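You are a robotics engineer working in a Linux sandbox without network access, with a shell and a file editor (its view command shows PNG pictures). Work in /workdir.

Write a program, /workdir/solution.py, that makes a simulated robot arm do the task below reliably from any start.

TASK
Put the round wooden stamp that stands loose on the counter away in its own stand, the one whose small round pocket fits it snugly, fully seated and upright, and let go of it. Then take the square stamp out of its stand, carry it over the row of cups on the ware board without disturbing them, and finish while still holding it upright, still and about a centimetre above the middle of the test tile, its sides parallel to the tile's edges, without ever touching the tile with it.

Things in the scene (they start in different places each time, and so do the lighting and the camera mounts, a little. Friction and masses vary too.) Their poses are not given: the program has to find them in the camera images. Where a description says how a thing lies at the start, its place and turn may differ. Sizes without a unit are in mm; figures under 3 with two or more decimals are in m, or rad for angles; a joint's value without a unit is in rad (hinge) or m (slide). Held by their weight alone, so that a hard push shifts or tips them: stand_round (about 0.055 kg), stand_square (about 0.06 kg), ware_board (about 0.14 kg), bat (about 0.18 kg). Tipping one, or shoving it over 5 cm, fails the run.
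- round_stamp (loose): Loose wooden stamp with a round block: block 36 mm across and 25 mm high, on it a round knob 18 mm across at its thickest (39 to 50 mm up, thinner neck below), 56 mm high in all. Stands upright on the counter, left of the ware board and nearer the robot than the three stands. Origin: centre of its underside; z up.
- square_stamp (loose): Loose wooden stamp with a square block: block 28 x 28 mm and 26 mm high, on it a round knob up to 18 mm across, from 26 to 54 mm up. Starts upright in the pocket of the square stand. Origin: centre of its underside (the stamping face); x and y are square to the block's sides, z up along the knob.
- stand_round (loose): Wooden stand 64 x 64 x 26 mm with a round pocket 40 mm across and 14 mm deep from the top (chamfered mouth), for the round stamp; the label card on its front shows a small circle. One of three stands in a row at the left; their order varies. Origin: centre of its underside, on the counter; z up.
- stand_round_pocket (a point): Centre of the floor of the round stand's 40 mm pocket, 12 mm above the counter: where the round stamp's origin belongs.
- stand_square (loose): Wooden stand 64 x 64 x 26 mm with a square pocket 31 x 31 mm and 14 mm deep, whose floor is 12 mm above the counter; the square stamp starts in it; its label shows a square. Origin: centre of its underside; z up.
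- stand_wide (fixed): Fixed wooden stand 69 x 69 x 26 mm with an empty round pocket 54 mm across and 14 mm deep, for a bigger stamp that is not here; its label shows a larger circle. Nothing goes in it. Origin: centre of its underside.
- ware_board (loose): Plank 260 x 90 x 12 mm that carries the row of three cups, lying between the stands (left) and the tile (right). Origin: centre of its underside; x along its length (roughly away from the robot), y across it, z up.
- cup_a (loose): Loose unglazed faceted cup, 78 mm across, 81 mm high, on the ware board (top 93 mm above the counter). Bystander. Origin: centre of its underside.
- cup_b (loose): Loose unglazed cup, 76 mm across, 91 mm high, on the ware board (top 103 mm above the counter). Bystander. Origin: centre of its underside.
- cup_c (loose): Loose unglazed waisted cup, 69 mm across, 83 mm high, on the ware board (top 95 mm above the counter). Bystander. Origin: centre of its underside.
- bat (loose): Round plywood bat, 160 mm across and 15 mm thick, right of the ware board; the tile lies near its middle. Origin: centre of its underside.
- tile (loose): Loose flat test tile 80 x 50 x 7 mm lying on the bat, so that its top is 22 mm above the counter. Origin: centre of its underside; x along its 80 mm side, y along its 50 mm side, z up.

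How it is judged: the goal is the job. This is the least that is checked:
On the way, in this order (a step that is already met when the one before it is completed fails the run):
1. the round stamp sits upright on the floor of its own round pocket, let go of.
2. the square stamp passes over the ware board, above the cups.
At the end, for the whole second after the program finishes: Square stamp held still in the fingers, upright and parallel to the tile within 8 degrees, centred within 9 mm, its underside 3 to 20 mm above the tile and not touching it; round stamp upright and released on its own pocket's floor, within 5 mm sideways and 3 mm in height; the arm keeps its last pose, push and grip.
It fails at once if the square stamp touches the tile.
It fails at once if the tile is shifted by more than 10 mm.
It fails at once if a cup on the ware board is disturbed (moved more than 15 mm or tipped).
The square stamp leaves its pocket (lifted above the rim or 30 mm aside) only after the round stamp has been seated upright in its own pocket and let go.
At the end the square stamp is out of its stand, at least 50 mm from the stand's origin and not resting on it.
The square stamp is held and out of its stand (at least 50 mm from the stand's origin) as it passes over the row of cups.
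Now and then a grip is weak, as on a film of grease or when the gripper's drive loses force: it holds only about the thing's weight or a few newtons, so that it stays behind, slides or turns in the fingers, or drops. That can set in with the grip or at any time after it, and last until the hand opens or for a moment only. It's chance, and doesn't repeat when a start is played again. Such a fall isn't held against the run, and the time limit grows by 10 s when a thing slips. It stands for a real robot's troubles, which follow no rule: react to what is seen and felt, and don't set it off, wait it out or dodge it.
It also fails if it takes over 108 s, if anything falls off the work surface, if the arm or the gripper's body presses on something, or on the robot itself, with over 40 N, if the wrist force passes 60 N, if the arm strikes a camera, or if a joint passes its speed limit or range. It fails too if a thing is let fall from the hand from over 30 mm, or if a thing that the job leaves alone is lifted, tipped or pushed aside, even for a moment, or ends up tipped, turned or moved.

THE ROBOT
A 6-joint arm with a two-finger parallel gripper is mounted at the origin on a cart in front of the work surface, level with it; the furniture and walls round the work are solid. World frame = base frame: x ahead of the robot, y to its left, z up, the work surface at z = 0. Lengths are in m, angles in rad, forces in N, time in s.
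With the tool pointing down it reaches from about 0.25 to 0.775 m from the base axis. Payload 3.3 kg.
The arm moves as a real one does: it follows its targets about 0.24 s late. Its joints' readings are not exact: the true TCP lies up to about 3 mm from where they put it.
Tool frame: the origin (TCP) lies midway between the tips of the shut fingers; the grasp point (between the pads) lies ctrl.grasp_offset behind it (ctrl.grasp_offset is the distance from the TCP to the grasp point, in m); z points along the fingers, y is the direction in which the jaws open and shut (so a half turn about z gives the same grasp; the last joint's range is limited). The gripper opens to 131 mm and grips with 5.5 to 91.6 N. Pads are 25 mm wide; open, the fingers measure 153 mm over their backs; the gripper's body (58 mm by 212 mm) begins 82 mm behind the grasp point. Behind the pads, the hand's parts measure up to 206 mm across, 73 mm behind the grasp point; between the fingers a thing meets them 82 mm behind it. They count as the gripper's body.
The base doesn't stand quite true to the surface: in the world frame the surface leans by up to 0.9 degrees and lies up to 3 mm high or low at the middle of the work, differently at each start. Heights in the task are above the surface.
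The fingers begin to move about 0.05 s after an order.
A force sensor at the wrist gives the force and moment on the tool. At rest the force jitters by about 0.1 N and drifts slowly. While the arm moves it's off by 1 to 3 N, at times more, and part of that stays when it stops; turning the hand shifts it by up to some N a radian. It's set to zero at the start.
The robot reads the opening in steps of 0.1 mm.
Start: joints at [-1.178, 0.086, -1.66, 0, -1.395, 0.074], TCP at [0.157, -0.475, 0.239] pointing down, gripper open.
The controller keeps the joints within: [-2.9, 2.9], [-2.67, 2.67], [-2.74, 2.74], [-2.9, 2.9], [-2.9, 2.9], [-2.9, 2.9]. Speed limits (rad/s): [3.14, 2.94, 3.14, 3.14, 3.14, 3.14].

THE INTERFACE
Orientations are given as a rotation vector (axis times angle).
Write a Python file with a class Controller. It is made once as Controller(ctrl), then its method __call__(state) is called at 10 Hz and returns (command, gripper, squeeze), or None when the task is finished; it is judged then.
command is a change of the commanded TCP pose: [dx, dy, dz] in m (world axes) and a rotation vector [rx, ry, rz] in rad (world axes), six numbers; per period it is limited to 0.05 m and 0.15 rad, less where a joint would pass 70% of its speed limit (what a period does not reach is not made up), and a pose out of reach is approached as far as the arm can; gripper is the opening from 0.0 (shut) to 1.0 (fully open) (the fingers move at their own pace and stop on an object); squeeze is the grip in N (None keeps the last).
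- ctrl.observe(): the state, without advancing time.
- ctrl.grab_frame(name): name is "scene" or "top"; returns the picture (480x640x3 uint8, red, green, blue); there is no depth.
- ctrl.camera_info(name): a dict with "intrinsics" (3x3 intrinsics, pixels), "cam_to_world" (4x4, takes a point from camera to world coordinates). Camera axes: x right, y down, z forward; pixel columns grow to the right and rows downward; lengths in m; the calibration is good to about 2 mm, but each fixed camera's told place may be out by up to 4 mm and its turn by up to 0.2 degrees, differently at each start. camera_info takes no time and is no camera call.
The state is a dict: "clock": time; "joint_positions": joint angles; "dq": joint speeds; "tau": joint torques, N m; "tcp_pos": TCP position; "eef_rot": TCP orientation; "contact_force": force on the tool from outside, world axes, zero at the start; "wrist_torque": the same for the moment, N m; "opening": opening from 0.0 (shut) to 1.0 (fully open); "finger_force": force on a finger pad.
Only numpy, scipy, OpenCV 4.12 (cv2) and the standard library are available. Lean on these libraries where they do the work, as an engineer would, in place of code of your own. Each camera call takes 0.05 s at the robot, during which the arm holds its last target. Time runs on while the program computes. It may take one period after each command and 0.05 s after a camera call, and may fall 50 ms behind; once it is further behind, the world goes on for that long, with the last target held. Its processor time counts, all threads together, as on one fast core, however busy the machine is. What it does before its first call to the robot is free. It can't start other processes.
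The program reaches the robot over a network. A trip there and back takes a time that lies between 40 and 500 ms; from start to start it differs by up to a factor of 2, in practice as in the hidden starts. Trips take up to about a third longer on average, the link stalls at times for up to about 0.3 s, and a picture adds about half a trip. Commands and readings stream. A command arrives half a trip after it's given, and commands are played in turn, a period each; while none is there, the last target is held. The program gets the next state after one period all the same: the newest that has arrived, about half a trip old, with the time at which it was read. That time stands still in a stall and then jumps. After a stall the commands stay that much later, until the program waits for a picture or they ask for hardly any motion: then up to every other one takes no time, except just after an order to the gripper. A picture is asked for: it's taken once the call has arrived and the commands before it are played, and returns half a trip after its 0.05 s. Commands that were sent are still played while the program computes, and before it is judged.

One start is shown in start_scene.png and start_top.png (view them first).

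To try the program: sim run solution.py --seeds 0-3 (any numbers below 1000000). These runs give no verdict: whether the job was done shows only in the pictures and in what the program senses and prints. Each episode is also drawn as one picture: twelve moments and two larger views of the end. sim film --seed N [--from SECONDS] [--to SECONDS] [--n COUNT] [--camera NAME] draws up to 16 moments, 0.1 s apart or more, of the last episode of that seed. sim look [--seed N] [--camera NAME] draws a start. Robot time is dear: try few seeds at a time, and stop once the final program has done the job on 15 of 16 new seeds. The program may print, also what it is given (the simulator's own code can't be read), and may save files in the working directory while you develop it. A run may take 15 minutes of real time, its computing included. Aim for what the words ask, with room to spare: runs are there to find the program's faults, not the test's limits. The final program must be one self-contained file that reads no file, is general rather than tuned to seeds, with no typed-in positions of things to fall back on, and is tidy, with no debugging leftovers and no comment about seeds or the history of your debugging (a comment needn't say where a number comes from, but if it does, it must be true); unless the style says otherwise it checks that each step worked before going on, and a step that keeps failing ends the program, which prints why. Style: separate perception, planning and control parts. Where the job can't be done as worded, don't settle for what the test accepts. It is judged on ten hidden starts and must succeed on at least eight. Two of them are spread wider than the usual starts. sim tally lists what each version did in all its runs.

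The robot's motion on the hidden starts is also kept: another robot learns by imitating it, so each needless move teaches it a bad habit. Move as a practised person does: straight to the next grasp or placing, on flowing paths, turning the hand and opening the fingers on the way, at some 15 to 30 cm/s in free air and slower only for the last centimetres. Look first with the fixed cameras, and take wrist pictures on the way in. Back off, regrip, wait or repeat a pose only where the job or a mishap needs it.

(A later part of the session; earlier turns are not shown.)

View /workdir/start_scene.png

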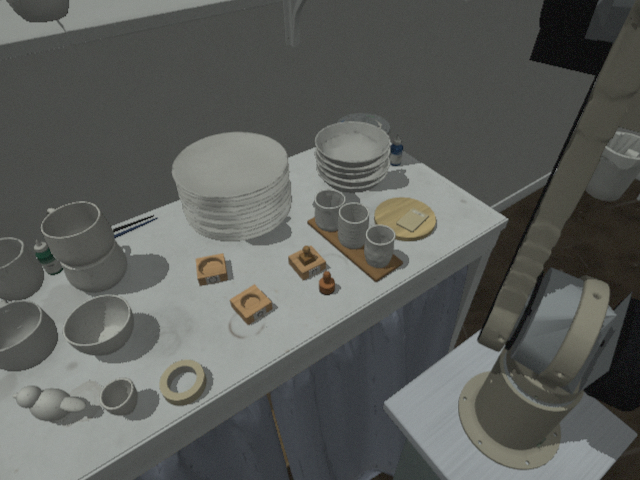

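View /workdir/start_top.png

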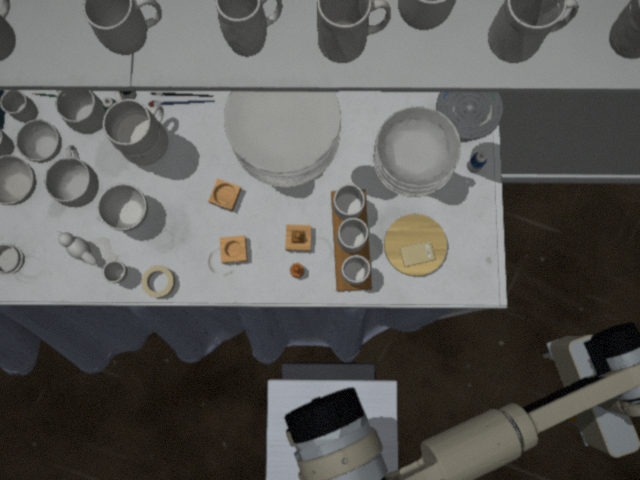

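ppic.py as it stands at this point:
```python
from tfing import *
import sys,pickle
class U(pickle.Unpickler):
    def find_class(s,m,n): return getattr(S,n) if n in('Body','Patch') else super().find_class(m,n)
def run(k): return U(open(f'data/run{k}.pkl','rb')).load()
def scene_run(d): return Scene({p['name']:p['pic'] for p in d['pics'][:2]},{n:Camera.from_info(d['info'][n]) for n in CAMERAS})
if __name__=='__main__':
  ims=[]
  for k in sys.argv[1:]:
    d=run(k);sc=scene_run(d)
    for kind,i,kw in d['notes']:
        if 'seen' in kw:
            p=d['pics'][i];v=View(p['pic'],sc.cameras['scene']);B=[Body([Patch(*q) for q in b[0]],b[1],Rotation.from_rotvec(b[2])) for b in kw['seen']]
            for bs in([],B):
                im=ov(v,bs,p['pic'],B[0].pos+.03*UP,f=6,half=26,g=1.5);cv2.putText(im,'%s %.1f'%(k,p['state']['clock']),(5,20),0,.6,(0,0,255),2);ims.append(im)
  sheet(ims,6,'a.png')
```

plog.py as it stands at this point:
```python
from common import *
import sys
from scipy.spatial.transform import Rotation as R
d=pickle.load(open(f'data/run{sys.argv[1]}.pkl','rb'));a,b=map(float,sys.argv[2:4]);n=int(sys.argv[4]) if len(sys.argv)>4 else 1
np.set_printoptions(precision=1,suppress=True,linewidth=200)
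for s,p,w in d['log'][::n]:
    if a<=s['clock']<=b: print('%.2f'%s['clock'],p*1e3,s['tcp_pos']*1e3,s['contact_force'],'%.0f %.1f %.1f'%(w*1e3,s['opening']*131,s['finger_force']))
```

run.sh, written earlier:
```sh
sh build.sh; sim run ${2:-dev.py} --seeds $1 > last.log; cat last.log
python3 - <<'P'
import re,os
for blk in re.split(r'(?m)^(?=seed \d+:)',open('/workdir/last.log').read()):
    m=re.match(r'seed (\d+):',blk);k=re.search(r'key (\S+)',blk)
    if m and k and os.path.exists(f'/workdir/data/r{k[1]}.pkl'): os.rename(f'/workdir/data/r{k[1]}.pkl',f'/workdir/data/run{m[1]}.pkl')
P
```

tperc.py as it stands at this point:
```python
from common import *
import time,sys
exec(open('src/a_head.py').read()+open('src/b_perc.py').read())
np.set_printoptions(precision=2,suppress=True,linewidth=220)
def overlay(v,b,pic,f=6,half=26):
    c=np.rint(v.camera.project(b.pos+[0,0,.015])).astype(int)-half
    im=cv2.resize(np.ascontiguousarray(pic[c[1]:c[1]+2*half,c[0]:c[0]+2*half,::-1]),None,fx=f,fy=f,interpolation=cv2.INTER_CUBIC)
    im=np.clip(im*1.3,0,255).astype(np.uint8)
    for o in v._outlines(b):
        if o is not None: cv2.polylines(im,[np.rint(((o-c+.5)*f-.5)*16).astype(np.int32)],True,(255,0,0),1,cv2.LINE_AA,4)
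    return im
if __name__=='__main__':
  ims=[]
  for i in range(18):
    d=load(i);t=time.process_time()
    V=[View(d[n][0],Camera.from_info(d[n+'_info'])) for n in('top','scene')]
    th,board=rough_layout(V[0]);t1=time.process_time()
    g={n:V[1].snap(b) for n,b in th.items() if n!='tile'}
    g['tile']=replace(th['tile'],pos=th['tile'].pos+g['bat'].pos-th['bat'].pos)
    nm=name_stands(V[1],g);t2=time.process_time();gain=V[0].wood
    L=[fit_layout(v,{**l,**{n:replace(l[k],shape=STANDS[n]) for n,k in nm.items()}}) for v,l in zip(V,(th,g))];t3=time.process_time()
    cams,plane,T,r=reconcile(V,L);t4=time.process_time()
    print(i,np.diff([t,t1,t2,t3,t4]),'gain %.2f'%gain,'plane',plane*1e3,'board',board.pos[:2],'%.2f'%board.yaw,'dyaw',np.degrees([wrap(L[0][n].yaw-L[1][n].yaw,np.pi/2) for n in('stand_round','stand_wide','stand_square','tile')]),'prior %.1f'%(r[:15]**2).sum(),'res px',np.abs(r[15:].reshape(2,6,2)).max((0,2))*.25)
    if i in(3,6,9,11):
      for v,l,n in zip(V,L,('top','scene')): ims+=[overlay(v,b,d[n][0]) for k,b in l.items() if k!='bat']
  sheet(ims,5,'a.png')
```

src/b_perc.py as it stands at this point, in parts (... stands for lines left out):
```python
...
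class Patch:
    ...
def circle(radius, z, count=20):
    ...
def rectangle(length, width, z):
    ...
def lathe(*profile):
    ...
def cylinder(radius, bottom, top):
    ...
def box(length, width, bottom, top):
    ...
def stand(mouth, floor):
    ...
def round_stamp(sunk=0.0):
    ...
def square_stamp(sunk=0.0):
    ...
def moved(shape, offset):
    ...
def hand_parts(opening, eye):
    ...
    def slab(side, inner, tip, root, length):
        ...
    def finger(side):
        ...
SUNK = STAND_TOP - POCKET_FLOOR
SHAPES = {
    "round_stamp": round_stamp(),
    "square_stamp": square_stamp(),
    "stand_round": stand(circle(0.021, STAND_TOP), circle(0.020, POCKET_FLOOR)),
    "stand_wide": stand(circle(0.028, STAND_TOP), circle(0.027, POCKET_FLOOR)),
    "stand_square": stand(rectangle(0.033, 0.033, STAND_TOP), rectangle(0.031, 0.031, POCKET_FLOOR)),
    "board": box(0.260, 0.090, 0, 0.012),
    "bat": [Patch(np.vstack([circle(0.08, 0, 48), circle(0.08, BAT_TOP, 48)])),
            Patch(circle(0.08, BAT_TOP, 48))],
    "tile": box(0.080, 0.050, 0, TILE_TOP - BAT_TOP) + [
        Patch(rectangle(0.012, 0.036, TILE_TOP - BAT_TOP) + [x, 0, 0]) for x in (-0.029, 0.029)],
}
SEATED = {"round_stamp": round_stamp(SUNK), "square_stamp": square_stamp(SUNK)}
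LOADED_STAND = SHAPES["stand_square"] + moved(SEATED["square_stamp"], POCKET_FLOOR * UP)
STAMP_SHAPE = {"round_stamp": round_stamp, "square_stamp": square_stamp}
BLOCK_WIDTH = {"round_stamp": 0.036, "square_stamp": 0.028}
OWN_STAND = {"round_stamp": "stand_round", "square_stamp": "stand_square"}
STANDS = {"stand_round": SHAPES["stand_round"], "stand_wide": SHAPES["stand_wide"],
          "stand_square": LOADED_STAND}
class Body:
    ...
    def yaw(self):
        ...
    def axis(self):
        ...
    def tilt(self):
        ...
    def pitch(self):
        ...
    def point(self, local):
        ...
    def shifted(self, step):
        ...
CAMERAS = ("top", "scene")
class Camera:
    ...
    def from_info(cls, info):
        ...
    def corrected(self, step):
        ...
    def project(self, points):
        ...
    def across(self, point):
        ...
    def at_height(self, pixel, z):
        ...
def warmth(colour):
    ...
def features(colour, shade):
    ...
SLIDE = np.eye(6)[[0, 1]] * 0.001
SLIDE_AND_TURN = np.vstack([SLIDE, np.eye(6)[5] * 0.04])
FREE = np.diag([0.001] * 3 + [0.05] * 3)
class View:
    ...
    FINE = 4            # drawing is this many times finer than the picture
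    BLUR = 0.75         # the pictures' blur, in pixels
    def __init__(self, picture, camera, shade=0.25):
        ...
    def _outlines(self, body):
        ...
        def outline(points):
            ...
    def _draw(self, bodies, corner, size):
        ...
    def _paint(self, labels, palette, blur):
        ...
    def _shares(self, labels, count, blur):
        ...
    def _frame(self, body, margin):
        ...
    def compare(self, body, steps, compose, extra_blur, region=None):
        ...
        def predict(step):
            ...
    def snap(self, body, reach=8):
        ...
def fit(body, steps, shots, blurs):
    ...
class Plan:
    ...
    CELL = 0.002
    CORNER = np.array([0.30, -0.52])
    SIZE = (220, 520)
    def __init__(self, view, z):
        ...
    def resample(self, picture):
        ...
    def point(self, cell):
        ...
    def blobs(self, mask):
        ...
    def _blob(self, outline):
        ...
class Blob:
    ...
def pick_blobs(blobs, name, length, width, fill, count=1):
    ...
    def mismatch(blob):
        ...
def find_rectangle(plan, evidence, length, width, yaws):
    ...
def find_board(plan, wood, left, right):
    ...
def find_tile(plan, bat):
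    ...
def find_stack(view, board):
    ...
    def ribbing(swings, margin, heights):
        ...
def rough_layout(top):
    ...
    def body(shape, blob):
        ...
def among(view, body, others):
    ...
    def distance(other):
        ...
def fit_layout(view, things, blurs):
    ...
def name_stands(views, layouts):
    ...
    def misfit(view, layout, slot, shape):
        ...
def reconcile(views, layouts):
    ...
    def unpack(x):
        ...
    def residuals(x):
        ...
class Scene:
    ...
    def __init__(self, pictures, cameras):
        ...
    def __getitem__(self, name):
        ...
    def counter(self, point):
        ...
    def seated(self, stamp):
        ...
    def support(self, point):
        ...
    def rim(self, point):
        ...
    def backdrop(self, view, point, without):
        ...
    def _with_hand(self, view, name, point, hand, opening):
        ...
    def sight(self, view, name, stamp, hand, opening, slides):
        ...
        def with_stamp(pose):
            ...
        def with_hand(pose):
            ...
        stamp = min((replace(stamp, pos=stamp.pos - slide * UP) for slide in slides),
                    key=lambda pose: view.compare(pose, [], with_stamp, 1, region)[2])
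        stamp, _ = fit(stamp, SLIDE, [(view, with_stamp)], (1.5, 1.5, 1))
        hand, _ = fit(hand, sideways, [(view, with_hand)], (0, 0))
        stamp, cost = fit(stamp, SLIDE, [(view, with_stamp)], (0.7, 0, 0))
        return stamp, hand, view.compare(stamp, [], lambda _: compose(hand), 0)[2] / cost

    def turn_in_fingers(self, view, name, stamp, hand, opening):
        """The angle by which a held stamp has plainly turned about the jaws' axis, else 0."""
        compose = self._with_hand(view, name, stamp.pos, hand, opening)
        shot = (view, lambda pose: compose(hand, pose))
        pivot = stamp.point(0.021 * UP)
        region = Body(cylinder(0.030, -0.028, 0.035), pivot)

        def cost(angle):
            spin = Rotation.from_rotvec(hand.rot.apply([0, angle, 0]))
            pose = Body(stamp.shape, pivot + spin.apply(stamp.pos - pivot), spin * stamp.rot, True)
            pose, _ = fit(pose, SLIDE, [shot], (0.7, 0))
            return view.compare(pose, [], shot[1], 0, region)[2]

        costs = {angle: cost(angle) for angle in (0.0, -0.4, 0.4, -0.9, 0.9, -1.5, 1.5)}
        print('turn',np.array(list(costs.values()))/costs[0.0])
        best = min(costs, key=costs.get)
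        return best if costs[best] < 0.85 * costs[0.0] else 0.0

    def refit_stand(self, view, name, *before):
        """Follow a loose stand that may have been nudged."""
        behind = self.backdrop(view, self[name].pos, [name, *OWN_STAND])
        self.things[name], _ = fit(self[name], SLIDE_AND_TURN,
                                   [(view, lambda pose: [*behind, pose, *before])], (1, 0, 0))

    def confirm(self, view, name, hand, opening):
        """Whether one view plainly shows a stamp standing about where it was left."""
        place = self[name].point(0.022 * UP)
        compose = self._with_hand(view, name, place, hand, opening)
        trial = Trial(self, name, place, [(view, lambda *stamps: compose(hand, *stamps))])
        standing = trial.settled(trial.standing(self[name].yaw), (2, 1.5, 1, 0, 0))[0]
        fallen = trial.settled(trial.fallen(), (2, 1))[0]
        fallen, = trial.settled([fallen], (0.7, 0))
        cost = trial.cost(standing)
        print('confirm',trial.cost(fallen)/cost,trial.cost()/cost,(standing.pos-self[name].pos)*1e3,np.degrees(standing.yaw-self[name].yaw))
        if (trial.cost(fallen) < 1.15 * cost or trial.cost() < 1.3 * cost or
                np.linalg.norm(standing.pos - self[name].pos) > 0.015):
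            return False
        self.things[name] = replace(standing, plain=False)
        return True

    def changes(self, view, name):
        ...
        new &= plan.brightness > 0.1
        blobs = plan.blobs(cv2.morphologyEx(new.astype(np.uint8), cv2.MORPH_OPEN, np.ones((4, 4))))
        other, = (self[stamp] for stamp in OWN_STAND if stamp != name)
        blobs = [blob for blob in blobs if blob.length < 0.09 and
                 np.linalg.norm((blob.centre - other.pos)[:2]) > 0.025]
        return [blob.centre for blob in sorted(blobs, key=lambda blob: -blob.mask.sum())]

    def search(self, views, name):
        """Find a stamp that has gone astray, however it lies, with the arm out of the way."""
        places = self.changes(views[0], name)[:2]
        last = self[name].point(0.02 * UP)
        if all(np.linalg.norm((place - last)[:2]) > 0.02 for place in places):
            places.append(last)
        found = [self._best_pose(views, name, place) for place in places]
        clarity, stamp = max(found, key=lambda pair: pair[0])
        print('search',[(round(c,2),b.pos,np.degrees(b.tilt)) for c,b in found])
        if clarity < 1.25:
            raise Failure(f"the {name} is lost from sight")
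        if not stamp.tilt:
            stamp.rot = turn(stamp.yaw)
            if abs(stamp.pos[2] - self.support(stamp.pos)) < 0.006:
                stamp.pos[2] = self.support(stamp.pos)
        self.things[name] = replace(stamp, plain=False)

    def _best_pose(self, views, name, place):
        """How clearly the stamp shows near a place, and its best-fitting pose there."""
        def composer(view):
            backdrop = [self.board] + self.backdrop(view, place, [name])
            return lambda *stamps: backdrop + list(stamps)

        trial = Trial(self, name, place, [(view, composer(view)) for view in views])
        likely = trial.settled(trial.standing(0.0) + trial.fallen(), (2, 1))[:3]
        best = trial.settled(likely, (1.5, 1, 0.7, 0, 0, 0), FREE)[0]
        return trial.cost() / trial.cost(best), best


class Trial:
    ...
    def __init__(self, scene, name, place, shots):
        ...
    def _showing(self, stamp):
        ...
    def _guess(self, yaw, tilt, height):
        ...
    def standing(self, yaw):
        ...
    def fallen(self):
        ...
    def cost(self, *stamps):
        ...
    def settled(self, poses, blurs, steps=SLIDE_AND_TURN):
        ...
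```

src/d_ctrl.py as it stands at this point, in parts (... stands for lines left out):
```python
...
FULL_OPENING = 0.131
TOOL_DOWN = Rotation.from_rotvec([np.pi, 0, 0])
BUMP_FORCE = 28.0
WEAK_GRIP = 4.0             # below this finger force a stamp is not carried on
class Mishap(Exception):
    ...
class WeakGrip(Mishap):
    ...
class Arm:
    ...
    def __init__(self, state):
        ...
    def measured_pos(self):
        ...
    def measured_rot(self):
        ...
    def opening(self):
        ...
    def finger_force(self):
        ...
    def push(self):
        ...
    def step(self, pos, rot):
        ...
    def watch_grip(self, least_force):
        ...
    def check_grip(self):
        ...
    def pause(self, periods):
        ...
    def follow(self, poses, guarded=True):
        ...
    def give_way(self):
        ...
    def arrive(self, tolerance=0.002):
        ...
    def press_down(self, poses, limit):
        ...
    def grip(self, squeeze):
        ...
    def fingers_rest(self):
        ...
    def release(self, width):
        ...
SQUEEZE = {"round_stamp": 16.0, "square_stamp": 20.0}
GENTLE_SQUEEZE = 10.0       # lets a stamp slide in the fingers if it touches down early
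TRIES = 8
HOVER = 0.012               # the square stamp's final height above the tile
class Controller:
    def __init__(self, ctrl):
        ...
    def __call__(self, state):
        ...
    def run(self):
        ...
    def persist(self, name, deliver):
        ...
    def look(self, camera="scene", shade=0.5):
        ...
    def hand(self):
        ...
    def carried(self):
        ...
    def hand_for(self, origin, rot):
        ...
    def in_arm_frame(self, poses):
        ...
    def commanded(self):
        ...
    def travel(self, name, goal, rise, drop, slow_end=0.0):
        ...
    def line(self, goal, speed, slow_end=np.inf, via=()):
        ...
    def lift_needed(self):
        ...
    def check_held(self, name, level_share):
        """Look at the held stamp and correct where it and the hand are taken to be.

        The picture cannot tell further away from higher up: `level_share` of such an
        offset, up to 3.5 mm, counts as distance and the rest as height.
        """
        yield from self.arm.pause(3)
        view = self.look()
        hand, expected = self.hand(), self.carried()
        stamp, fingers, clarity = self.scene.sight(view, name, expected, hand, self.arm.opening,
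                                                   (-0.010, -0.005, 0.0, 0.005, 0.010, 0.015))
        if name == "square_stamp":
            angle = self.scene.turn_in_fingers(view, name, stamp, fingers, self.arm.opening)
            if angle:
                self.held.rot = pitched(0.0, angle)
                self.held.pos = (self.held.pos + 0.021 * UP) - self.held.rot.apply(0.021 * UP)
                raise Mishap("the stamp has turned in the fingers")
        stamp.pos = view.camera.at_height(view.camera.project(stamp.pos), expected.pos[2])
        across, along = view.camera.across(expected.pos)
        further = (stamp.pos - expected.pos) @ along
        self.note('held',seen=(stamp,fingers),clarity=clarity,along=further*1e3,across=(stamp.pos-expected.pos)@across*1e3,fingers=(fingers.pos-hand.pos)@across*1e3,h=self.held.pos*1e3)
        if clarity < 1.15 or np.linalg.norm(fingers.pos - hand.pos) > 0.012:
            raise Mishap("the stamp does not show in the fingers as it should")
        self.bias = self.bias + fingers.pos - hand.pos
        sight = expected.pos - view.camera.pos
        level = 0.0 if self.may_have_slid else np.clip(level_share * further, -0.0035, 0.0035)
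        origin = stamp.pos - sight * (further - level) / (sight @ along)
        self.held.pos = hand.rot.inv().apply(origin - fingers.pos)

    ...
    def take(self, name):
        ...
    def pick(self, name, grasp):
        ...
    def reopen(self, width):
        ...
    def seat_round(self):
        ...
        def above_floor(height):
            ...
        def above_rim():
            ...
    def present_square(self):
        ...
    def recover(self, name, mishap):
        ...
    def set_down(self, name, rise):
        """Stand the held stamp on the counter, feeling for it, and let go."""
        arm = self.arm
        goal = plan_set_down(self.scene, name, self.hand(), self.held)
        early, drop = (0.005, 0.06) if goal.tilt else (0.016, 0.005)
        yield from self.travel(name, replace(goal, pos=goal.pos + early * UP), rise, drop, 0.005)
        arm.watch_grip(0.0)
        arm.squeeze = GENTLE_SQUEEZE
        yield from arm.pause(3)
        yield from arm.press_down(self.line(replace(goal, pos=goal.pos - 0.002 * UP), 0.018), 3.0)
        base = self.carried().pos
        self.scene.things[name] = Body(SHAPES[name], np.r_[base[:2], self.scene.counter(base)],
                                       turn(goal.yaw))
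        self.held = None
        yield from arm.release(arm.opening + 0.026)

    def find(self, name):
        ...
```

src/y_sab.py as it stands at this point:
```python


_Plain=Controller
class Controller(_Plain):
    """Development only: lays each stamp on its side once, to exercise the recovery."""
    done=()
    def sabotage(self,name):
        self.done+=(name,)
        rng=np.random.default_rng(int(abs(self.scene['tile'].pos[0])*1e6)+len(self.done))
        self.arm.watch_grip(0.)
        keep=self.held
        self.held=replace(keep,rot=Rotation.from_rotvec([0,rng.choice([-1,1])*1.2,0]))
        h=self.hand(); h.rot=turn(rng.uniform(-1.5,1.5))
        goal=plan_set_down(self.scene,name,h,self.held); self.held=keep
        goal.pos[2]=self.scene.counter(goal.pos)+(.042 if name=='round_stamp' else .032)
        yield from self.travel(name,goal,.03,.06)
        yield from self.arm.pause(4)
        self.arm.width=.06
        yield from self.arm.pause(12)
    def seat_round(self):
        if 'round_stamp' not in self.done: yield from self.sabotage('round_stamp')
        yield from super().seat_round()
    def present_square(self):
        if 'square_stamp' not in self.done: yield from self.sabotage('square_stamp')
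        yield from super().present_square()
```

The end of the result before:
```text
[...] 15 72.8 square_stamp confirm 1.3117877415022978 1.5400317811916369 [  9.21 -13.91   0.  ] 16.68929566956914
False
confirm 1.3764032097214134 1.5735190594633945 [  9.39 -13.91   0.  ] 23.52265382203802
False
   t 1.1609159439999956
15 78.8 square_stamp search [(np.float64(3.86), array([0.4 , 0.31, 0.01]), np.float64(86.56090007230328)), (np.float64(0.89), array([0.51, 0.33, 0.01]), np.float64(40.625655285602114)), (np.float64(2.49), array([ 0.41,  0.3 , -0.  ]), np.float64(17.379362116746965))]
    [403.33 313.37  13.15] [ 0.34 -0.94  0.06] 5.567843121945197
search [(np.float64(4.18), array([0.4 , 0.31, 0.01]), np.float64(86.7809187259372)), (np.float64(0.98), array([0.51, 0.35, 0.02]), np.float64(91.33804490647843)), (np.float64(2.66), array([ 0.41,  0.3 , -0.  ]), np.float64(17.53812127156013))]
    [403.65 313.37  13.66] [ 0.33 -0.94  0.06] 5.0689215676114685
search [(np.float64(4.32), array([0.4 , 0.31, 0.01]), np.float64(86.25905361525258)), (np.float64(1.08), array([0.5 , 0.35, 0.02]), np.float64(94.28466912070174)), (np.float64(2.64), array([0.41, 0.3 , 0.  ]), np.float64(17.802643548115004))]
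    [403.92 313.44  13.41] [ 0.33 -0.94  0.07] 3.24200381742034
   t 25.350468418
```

```bash
cd /workdir; python3 - <<'E'
s=open('src/b_perc.py').read()
s=s.replace('''    def turn_in_fingers(self, view, name, stamp, hand, opening):
        """The angle by which a held stamp has plainly turned about the jaws' axis, else 0."""''','''    def has_turned(self, view, name, stamp, hand, opening):
        """Whether a held stamp fits plainly better when turned about the jaws' axis."""''')
a=s.index("        costs = {angle");b=s.index("    def refit_stand")
s=s[:a]+'''        return min(map(cost, (-1.5, -0.9, -0.4, 0.4, 0.9, 1.5))) < 0.85 * cost(0.0)

'''+s[b:]
s=s.replace("trial.cost(fallen) < 1.15 * cost","trial.cost(fallen) < 0.95 * cost").replace("self[name].pos) > 0.015)","self[name].pos) > 0.008)")
a=s.index("    def search(");b=s.index("    def _best_pose")
s=s[:a]+'''    def search(self, views, name):
        """Find a stamp that has gone astray, however it lies, with the arm out of the way."""
        found = []
        for place in self.changes(views[0], name)[:2] + [self[name].point(0.022 * UP)]:
            found.append(self._best_pose(views, name, place))
            if found[-1][0] > 2.5:
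                break
        clarity, stamp = max(found, key=lambda pair: pair[0])
        print('search',[(round(c,2),b.pos,np.degrees(b.tilt)) for c,b in found])
        if clarity < 1.25:
            raise Failure(f"the {name} is lost from sight")
        if not stamp.tilt:
            stamp.rot = turn(stamp.yaw)
            if abs(stamp.pos[2] - self.support(stamp.pos)) < 0.006:
                stamp.pos[2] = self.support(stamp.pos)
        self.things[name] = stamp

'''+s[b:]
s=s.replace('''        best = trial.settled(likely, (1.5,''','''        likely = [replace(pose, plain=False) for pose in likely]
        best = trial.settled(likely, (1.5,''')
open('src/b_perc.py','w').write(s)
s=open('src/d_ctrl.py').read()
a=s.index('        if name == "square_stamp":\n            angle');b=s.index("        stamp.pos = view.camera.at_height")
s=s[:a]+'''        if name == "square_stamp" and scene.has_turned(view, name, stamp, fingers, opening):
            raise Mishap("the stamp has turned in the fingers")
'''+s[b:]
s=s.replace('''        hand, expected = self.hand(), self.carried()
        stamp, fingers, clarity = self.scene.sight(view, name, expected, hand, self.arm.opening,
                                                   (-0.010, -0.005, 0.0, 0.005, 0.010, 0.015))''','''        scene, hand, expected, opening = self.scene, self.hand(), self.carried(), self.arm.opening
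        stamp, fingers, clarity = scene.sight(view, name, expected, hand, opening,
                                              np.arange(-0.010, 0.016, 0.005))''')
s=s.replace('''        base = self.carried().pos
''','''        base = self.carried().pos
        base -= 0.1 * BLOCK_WIDTH[name] * self.carried().axis
''').replace('''        base -= 0.1 * BLOCK_WIDTH[name] * self.carried().axis
''','')
open('src/d_ctrl.py','w').write(s)
s=open('src/y_sab.py').read()
s=s.replace('''        self.arm.width=.06
        yield from self.arm.pause(12)''','''        self.held=None
        yield from self.arm.release(.06)
        yield from self.arm.pause(6)
        raise Mishap('SABOTAGE')''')
open('src/y_sab.py','w').write(s)
E
sh run.sh 15-17 sab.py
```

```text
seed 15: ran (79.48 s, 2.72 s of it while the program computed)
  peaks (forces smoothed over 0.04 s; joint_speed as a share of its limit): {'wrist_N': 24.48, 'joint_speed': 0.57}
  printed:
    key 0.2102
    6.0 grip {'firm': 1.0, 'w': 17.44, 'f': 16.0, 'F': [-0.59, 0.62, 5.99], 'err': [0.55, 0.02, 1.32]}
    9.6 s, round_stamp: SABOTAGE.
    confirm 0.9171759819156445 1.0778401723639042 [-16.39  -6.14   0.  ] -4.871662274270843
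    search [(np.float64(3.0), array([0.43, 0.18, 0.02]), np.float64(97.13241631650678))]
    23.5 grip {'firm': 1.0, 'w': 34.74, 'f': 16.02, 'F': [0.36, -0.64, 5.24], 'err': [0.2, 0.61, 1.52]}
    23.7 s, round_stamp: the grip went weak (1.5 N).
    26.0 grip {'firm': 1.0, 'w': 33.04, 'f': 16.0, 'F': [0.12, 0.04, 0.72], 'err': [0.07, -0.32, 0.43]}
    confirm 1.0712274221009894 4.721223565440787 [-4.38 -5.04  0.  ] -1.2844957946283284
    35.4 grip {'firm': 1.0, 'w': 17.44, 'f': 16.0, 'F': [-0.45, 0.04, 3.82], 'err': [0.47, 0.05, 1.07]}
    37.8 held {'clarity': 4.25, 'along': -0.12, 'across': -4.54, 'fingers': -4.34, 'h': [-0.48, -0.0, -33.07]}
    39.8 pressed {'height': 0.79, 'F': [-0.3, 0.12, -0.31]}
    40.8 seated {'clarity': 3.46, 'miss': [0.75, -1.06, 0.0], 'moved': [0.17, 0.38, 0.0]}
    43.7 grip {'firm': 1.0, 'w': 26.8, 'f': 20.01, 'F': [-1.44, -1.44, 4.35], 'err': [0.32, -0.22, 1.22]}
    47.4 s, square_stamp: SABOTAGE.
    confirm 0.9993368564065322 0.9956406206716942 [-6.07 -0.58  0.  ] 11.648261431393921
    search [(np.float64(5.8), array([0.4 , 0.31, 0.02]), np.float64(91.23511063834374))]
    62.4 grip {'firm': 1.0, 'w': 26.94, 'f': 19.92, 'F': [0.43, -1.54, 6.78], 'err': [0.24, 0.26, 1.72]}
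    confirm 1.340929888898666 3.0525713779703745 [-1.14 -2.58 -0.  ] 69.51194355816902
    72.2 grip {'firm': 1.0, 'w': 28.08, 'f': 19.31, 'F': [-1.52, -1.1, 5.83], 'err': [0.33, 0.06, 1.34]}
    76.2 held {'clarity': 1.96, 'along': -1.73, 'across': -1.34, 'fingers': 0.78, 'h': [-0.36, -0.0, -17.84]}
    Done: the round stamp is seated and the square stamp is held above the tile.
seed 16: ran (66.13 s, 2.73 s of it while the program computed)
  peaks (forces smoothed over 0.04 s; joint_speed as a share of its limit): {'wrist_N': 8.1, 'joint_speed': 0.59}
  printed:
    key 0.2146
    6.0 grip {'firm': 1.0, 'w': 17.3, 'f': 16.0, 'F': [0.37, 1.04, 5.32], 'err': [0.55, 0.13, 1.43]}
    6.1 WEAK 7.634091736836126
    9.8 s, round_stamp: SABOTAGE.
    confirm 1.2338681538245502 1.8866099250812285 [-20.    -3.82   0.  ] 45.26098776273402
    search [(np.float64(10.1), array([0.47, 0.25, 0.  ]), np.float64(0.0))]
    24.1 grip {'firm': 1.0, 'w': 17.3, 'f': 16.0, 'F': [0.3, 0.83, 5.72], 'err': [0.53, 0.08, 1.39]}
    26.4 held {'clarity': 3.9, 'along': 3.63, 'across': -2.74, 'fingers': -3.58, 'h': [-0.59, -0.0, -33.39]}
    28.4 pressed {'height': 0.88, 'F': [0.13, 0.49, -0.35]}
    29.3 seated {'clarity': 2.73, 'miss': [-0.62, 0.76, 0.0], 'moved': [0.1, 0.5, 0.0]}
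    32.1 grip {'firm': 1.0, 'w': 26.94, 'f': 19.99, 'F': [-0.59, -0.29, 5.0], 'err': [0.51, -0.06, 1.4]}
    35.7 s, square_stamp: SABOTAGE.
    confirm 0.962197887313281 0.9622549198174902 [-2.35  2.51  0.  ] 51.67626709036732
    search [(np.float64(3.34), array([0.43, 0.26, 0.01]), np.float64(81.87001329222774))]
    50.3 grip {'firm': 1.0, 'w': 26.94, 'f': 19.97, 'F': [-0.21, 1.36, 3.21], 'err': [0.25, -0.11, 1.48]}
    confirm 1.350685054861515 2.8502565629356185 [-0.89  3.4   0.  ] -9.65126690499231
    59.4 grip {'firm': 1.0, 'w': 28.64, 'f': 19.21, 'F': [-0.39, 0.01, 5.24], 'err': [0.4, 0.11, 1.32]}
    63.0 held {'clarity': 2.93, 'along': -1.89, 'across': -0.33, 'fingers': 0.97, 'h': [-0.43, -0.0, -17.82]}
    Done: the round stamp is seated and the square stamp is held above the tile.
seed 17: stopped at 39.88 s: the force at the wrist passed 60 N (39.88 s, 1.57 s of it while the program computed)
  peaks (forces smoothed over 0.04 s; joint_speed as a share of its limit): {'wrist_N': 60.16, 'joint_speed': 0.69}
  printed:
    key 0.2286
    5.9 grip {'firm': 1.0, 'w': 17.3, 'f': 16.0, 'F': [-0.54, 0.15, 6.86], 'err': [0.47, 0.01, 1.39]}
    10.5 s, round_stamp: SABOTAGE.
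    confirm 0.9980683442231122 1.046949701903135 [ 17.49 -10.26   0.  ] -2.3704682319958126
    search [(np.float64(5.13), array([0.44, 0.27, 0.02]), np.float64(103.56870349085635))]
    25.3 grip {'firm': 1.0, 'w': 35.45, 'f': 15.92, 'F': [-0.66, -0.51, 3.54], 'err': [0.21, -0.11, 1.46]}
    confirm 1.1466952668406325 4.413861615199164 [ 0.66 -4.49  0.  ] 49.629722387545016
    35.2 grip {'firm': 1.0, 'w': 17.16, 'f': 16.0, 'F': [-0.45, 0.19, 3.5], 'err': [-0.51, -0.47, -0.29]}
    37.5 held {'clarity': 1.83, 'along': 21.09, 'across': -0.17, 'fingers': 0.75, 'h': [-0.52, -0.0, -31.72]}
    39.5 pressed {'height': 15.73, 'F': [-2.63, 3.18, 20.48]}
    39.5 s, round_stamp: caught on the rim.
seed 15 drawn, picture: /workdir/pics/film_39_15.png
seed 16 drawn, picture: /workdir/pics/film_39_16.png
seed 17 drawn, picture: /workdir/pics/film_39_17.png
3 run
```

```bash
cd /workdir; python3 ppic.py 15 16 17; python3 plog.py 17 25 40 2; sim film --seed 17 --from 24 --to 39.9 --n 16
```

View /workdir/pics/a.png

View /workdir/pics/part_2_17.png

```text
25.13 [438.3 290.2  16.5] [438.3 290.1  19. ] [ 0.3 -0.4  0.6] 0 54.3 0.0
25.33 [438.3 290.2  19.2] [438.5 290.1  17.9] [-0.7 -0.5  3.5] 0 35.5 15.9
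25.54 [438.3 290.2  29.1] [438.5 290.   17.7] [-0.7 -0.   6.6] 0 35.5 15.9
25.73 [438.3 290.2  53. ] [438.5 290.   17.7] [-0.8 -0.1  6.9] 0 35.5 15.9
25.94 [438.8 288.9  83.7] [438.5 290.   17.7] [-0.8 -0.1  6.8] 0 35.5 15.9
26.13 [442.2 280.3  92.7] [438.  289.   24.1] [ 0.7 -1.3 -1.1] 0 35.5 15.9
26.34 [445.4 272.5  95.3] [437.5 288.1  47.7] [-0.4 -0.9 -0.6] 0 35.5 15.9
26.54 [448.3 265.3  96.2] [438.6 291.9  77.1] [-0.1  1.   2.5] 0 35.5 15.9
26.74 [451.1 258.2  96.4] [440.6 284.9  91.2] [-0.5  1.   0.7] 0 35.5 15.9
26.93 [454.1 250.9  96.2] [442.6 276.9  96.1] [-0.3  0.8  0.2] 0 35.5 15.9
27.14 [457.5 242.2  95.4] [444.2 269.3  97.5] [ 0.6 -1.7 -0.6] 0 35.5 15.9
27.33 [462.7 229.5  89.6] [445.7 262.6  97.7] [-1.4 -1.2 -0.9] 0 35.5 15.9
27.54 [463.  228.7  64.8] [451.  255.3  99.1] [0.2 0.3 0.9] 0 35.5 15.9
27.73 [463.  228.7  35.9] [454.9 247.   99.2] [-1.  -0.9  0.6] 0 35.5 15.9
27.94 [463.  228.7  26.8] [457.9 235.4  90.3] [ 1.8 -1.6 -0.9] 0 35.5 15.9
28.13 [463.  228.7  26.8] [461.9 231.1  73.3] [ 0.1 -0.3 -0.8] 0 35.5 15.9
28.34 [463.  228.7  25.9] [461.5 230.9  47.5] [-1.   0.2 -1.3] 0 35.5 15.9
28.53 [463.  228.7  22.5] [462.2 229.6  32.5] [ 0.  -0.4 -1. ] 0 35.6 9.9
28.73 [463.  228.7  19.8] [463.  228.8  28.8] [ 0.3 -0.4 -0.5] 0 35.3 10.0
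28.93 [463.  228.7  19.8] [463.3 228.5  27.1] [ 0.2 -0.2  0.1] 0 35.3 10.0
29.14 [463.  228.7  19.8] [463.1 228.5  23.8] [ 0.  -0.5  0.4] 0 35.5 10.0
29.34 [463.2 228.6  22.7] [463.4 228.6  22.2] [-4.9 -7.5 17.4] 61 35.5 10.0
29.53 [463.2 228.6  22.7] [463.5 228.5  22. ] [-4.1 -7.7 17.1] 61 35.5 10.0
29.73 [463.2 228.6  33.2] [463.6 228.3  21.6] [-2.1 -0.3 -1.5] 61 37.0 0.0
29.94 [463.2 228.6  63.3] [464.  228.2  21.4] [ 0.1 -0.4  0. ] 61 60.7 0.0
30.14 [463.2 228.6  84.2] [464.2 228.   22. ] [ 0.2 -0.4  0.1] 61 61.4 0.0
30.34 [463.2 228.6  88.9] [465.6 227.4  32.5] [ 0.5 -0.4 -0.3] 44 61.4 0.0
30.54 [463.2 228.6  91.7] [465.2 227.2  57.8] [ 0.8 -1.1 -1. ] 44 61.4 0.0
30.74 [463.2 228.6  93.6] [464.8 227.9  79.6] [ 0.2 -0.1  1.2] 44 58.8 0.0
30.94 [463.2 228.6  95.3] [462.6 228.8  86.3] [ 0.8 -0.7 -1.4] 44 44.2 0.0
31.13 [463.2 228.6  96.9] [461.2 229.5  89.7] [ 0.4 -0.  -0.2] 44 44.0 0.0
31.34 [463.2 228.6  98.4] [459.5 228.8  91. ] [-0.1  0.7 -1. ] 44 44.0 0.0
31.54 [463.2 228.6 100.1] [457.7 227.   91.5] [-0.9 -0.4  0.5] 44 44.0 0.0
31.74 [463.2 228.6 102. ] [457.  226.2  92.6] [-0.3 -1.   0.8] 44 44.0 0.0
31.94 [463.2 228.6 104.8] [456.9 226.1  94.7] [-0.4 -0.6  0.3] 44 44.0 0.0
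32.13 [463.2 228.6 106.9] [458.3 227.4  98.1] [-0.6 -1.   0.2] 44 44.0 0.0
32.34 [463.2 228.6 106.9] [459.4 227.5 100.7] [-0.3  0.5 -0.5] 44 44.0 0.0
33.23 [463.5 226.   97.4] [462.1 227.8 105.9] [-0.1 -0.2  0.1] 44 44.0 0.0
33.42 [463.8 223.   86.5] [462.2 227.8 105.9] [-0.2 -0.2  0.2] 44 44.0 0.0
33.62 [464.1 220.4  76.8] [462.2 227.7 105.6] [-0.6  0.1  0.6] 44 44.0 0.0
33.83 [464.5 217.1  60.5] [463.8 227.2 100.4] [0.9 0.1 0.1] 44 44.0 0.0
34.01 [464.5 217.1  41. ] [463.2 224.9  90.5] [0.1 0.5 0.4] 44 44.0 0.0
34.23 [464.5 217.1  33.8] [463.7 222.   79.6] [-0.8 -0.2  1.2] 44 44.0 0.0
34.42 [464.5 217.1  33.8] [464.4 219.6  65.7] [-0.2 -0.1  1.5] 44 44.0 0.0
34.62 [464.5 217.1  33.8] [464.1 217.8  46.8] [ 0.2 -0.1 -1. ] 0 44.0 0.0
34.83 [464.5 217.1  33.8] [463.5 216.7  35.8] [-0.5 -0.1  0.2] 0 44.0 0.0
35.02 [464.5 217.1  33.8] [463.8 216.7  33.8] [-0.3 -0.2  0.2] 0 22.4 0.0
35.23 [464.5 217.1  36.4] [464.  216.6  33.5] [-0.5  0.2  3.5] 0 17.2 16.0
35.42 [464.5 217.1  45.9] [464.1 216.7  33.4] [-0.6  0.4  6.2] 0 17.2 16.0
35.62 [465.8 212.4  67.3] [464.1 216.7  33.4] [-0.6  0.4  6.3] 0 17.2 16.0
35.82 [474.5 179.3  91.7] [464.1 216.7  33.4] [-0.5  0.3  6.2] 0 17.2 16.0
36.02 [487.9 128.9  97. ] [460.6 214.5  39.1] [-0.9 -0.2 -1.1] 0 17.2 16.0
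36.23 [500.6  81.1  93.5] [464.5 210.2  61. ] [ 0.6 -0.3  0. ] 0 17.2 16.0
36.42 [507.6  54.6  81.5] [473.9 183.4  85. ] [0.8 0.7 1.6] 0 17.2 16.0
36.62 [507.9  53.5  71.1] [486.  138.2  94.7] [-1.7 -1.8  1. ] 0 17.2 16.0
36.82 [507.9  53.5  71.1] [497.5  93.5  95.8] [ 0.6 -0.   0.8] 0 17.2 16.0
37.02 [507.6  53.5  70. ] [505.5  61.8  87.4] [-0.3 -0.6  0.1] 0 17.2 16.0
37.75 [506.8  53.8  65.8] [507.1  52.9  70.4] [-0.1  0.1 -0.1] 0 17.4 10.0
37.95 [505.9  54.1  61.6] [507.   52.8  70.2] [-0.2  0.1 -0.1] 0 17.4 10.0
38.15 [505.   54.4  57.4] [506.9  52.8  69. ] [-0.   0.4  0. ] 0 17.4 10.0
38.34 [504.1  54.7  53.1] [506.   52.6  65.5] [-0.1  0.2  0.1] 0 17.4 10.0
38.55 [503.2  55.1  48.9] [505.2  52.5  61.3] [-0.6  0.4 -0. ] 0 17.4 10.0
38.75 [502.6  55.3  44.7] [504.4  52.3  57.2] [ 0.  -0.2 -0.4] 0 17.4 10.0
38.94 [502.6  55.3  40.4] [503.6  53.2  53.3] [-0.4 -0.1  0.3] 0 17.4 10.0
picture: /workdir/pics/part_2_17.png
```

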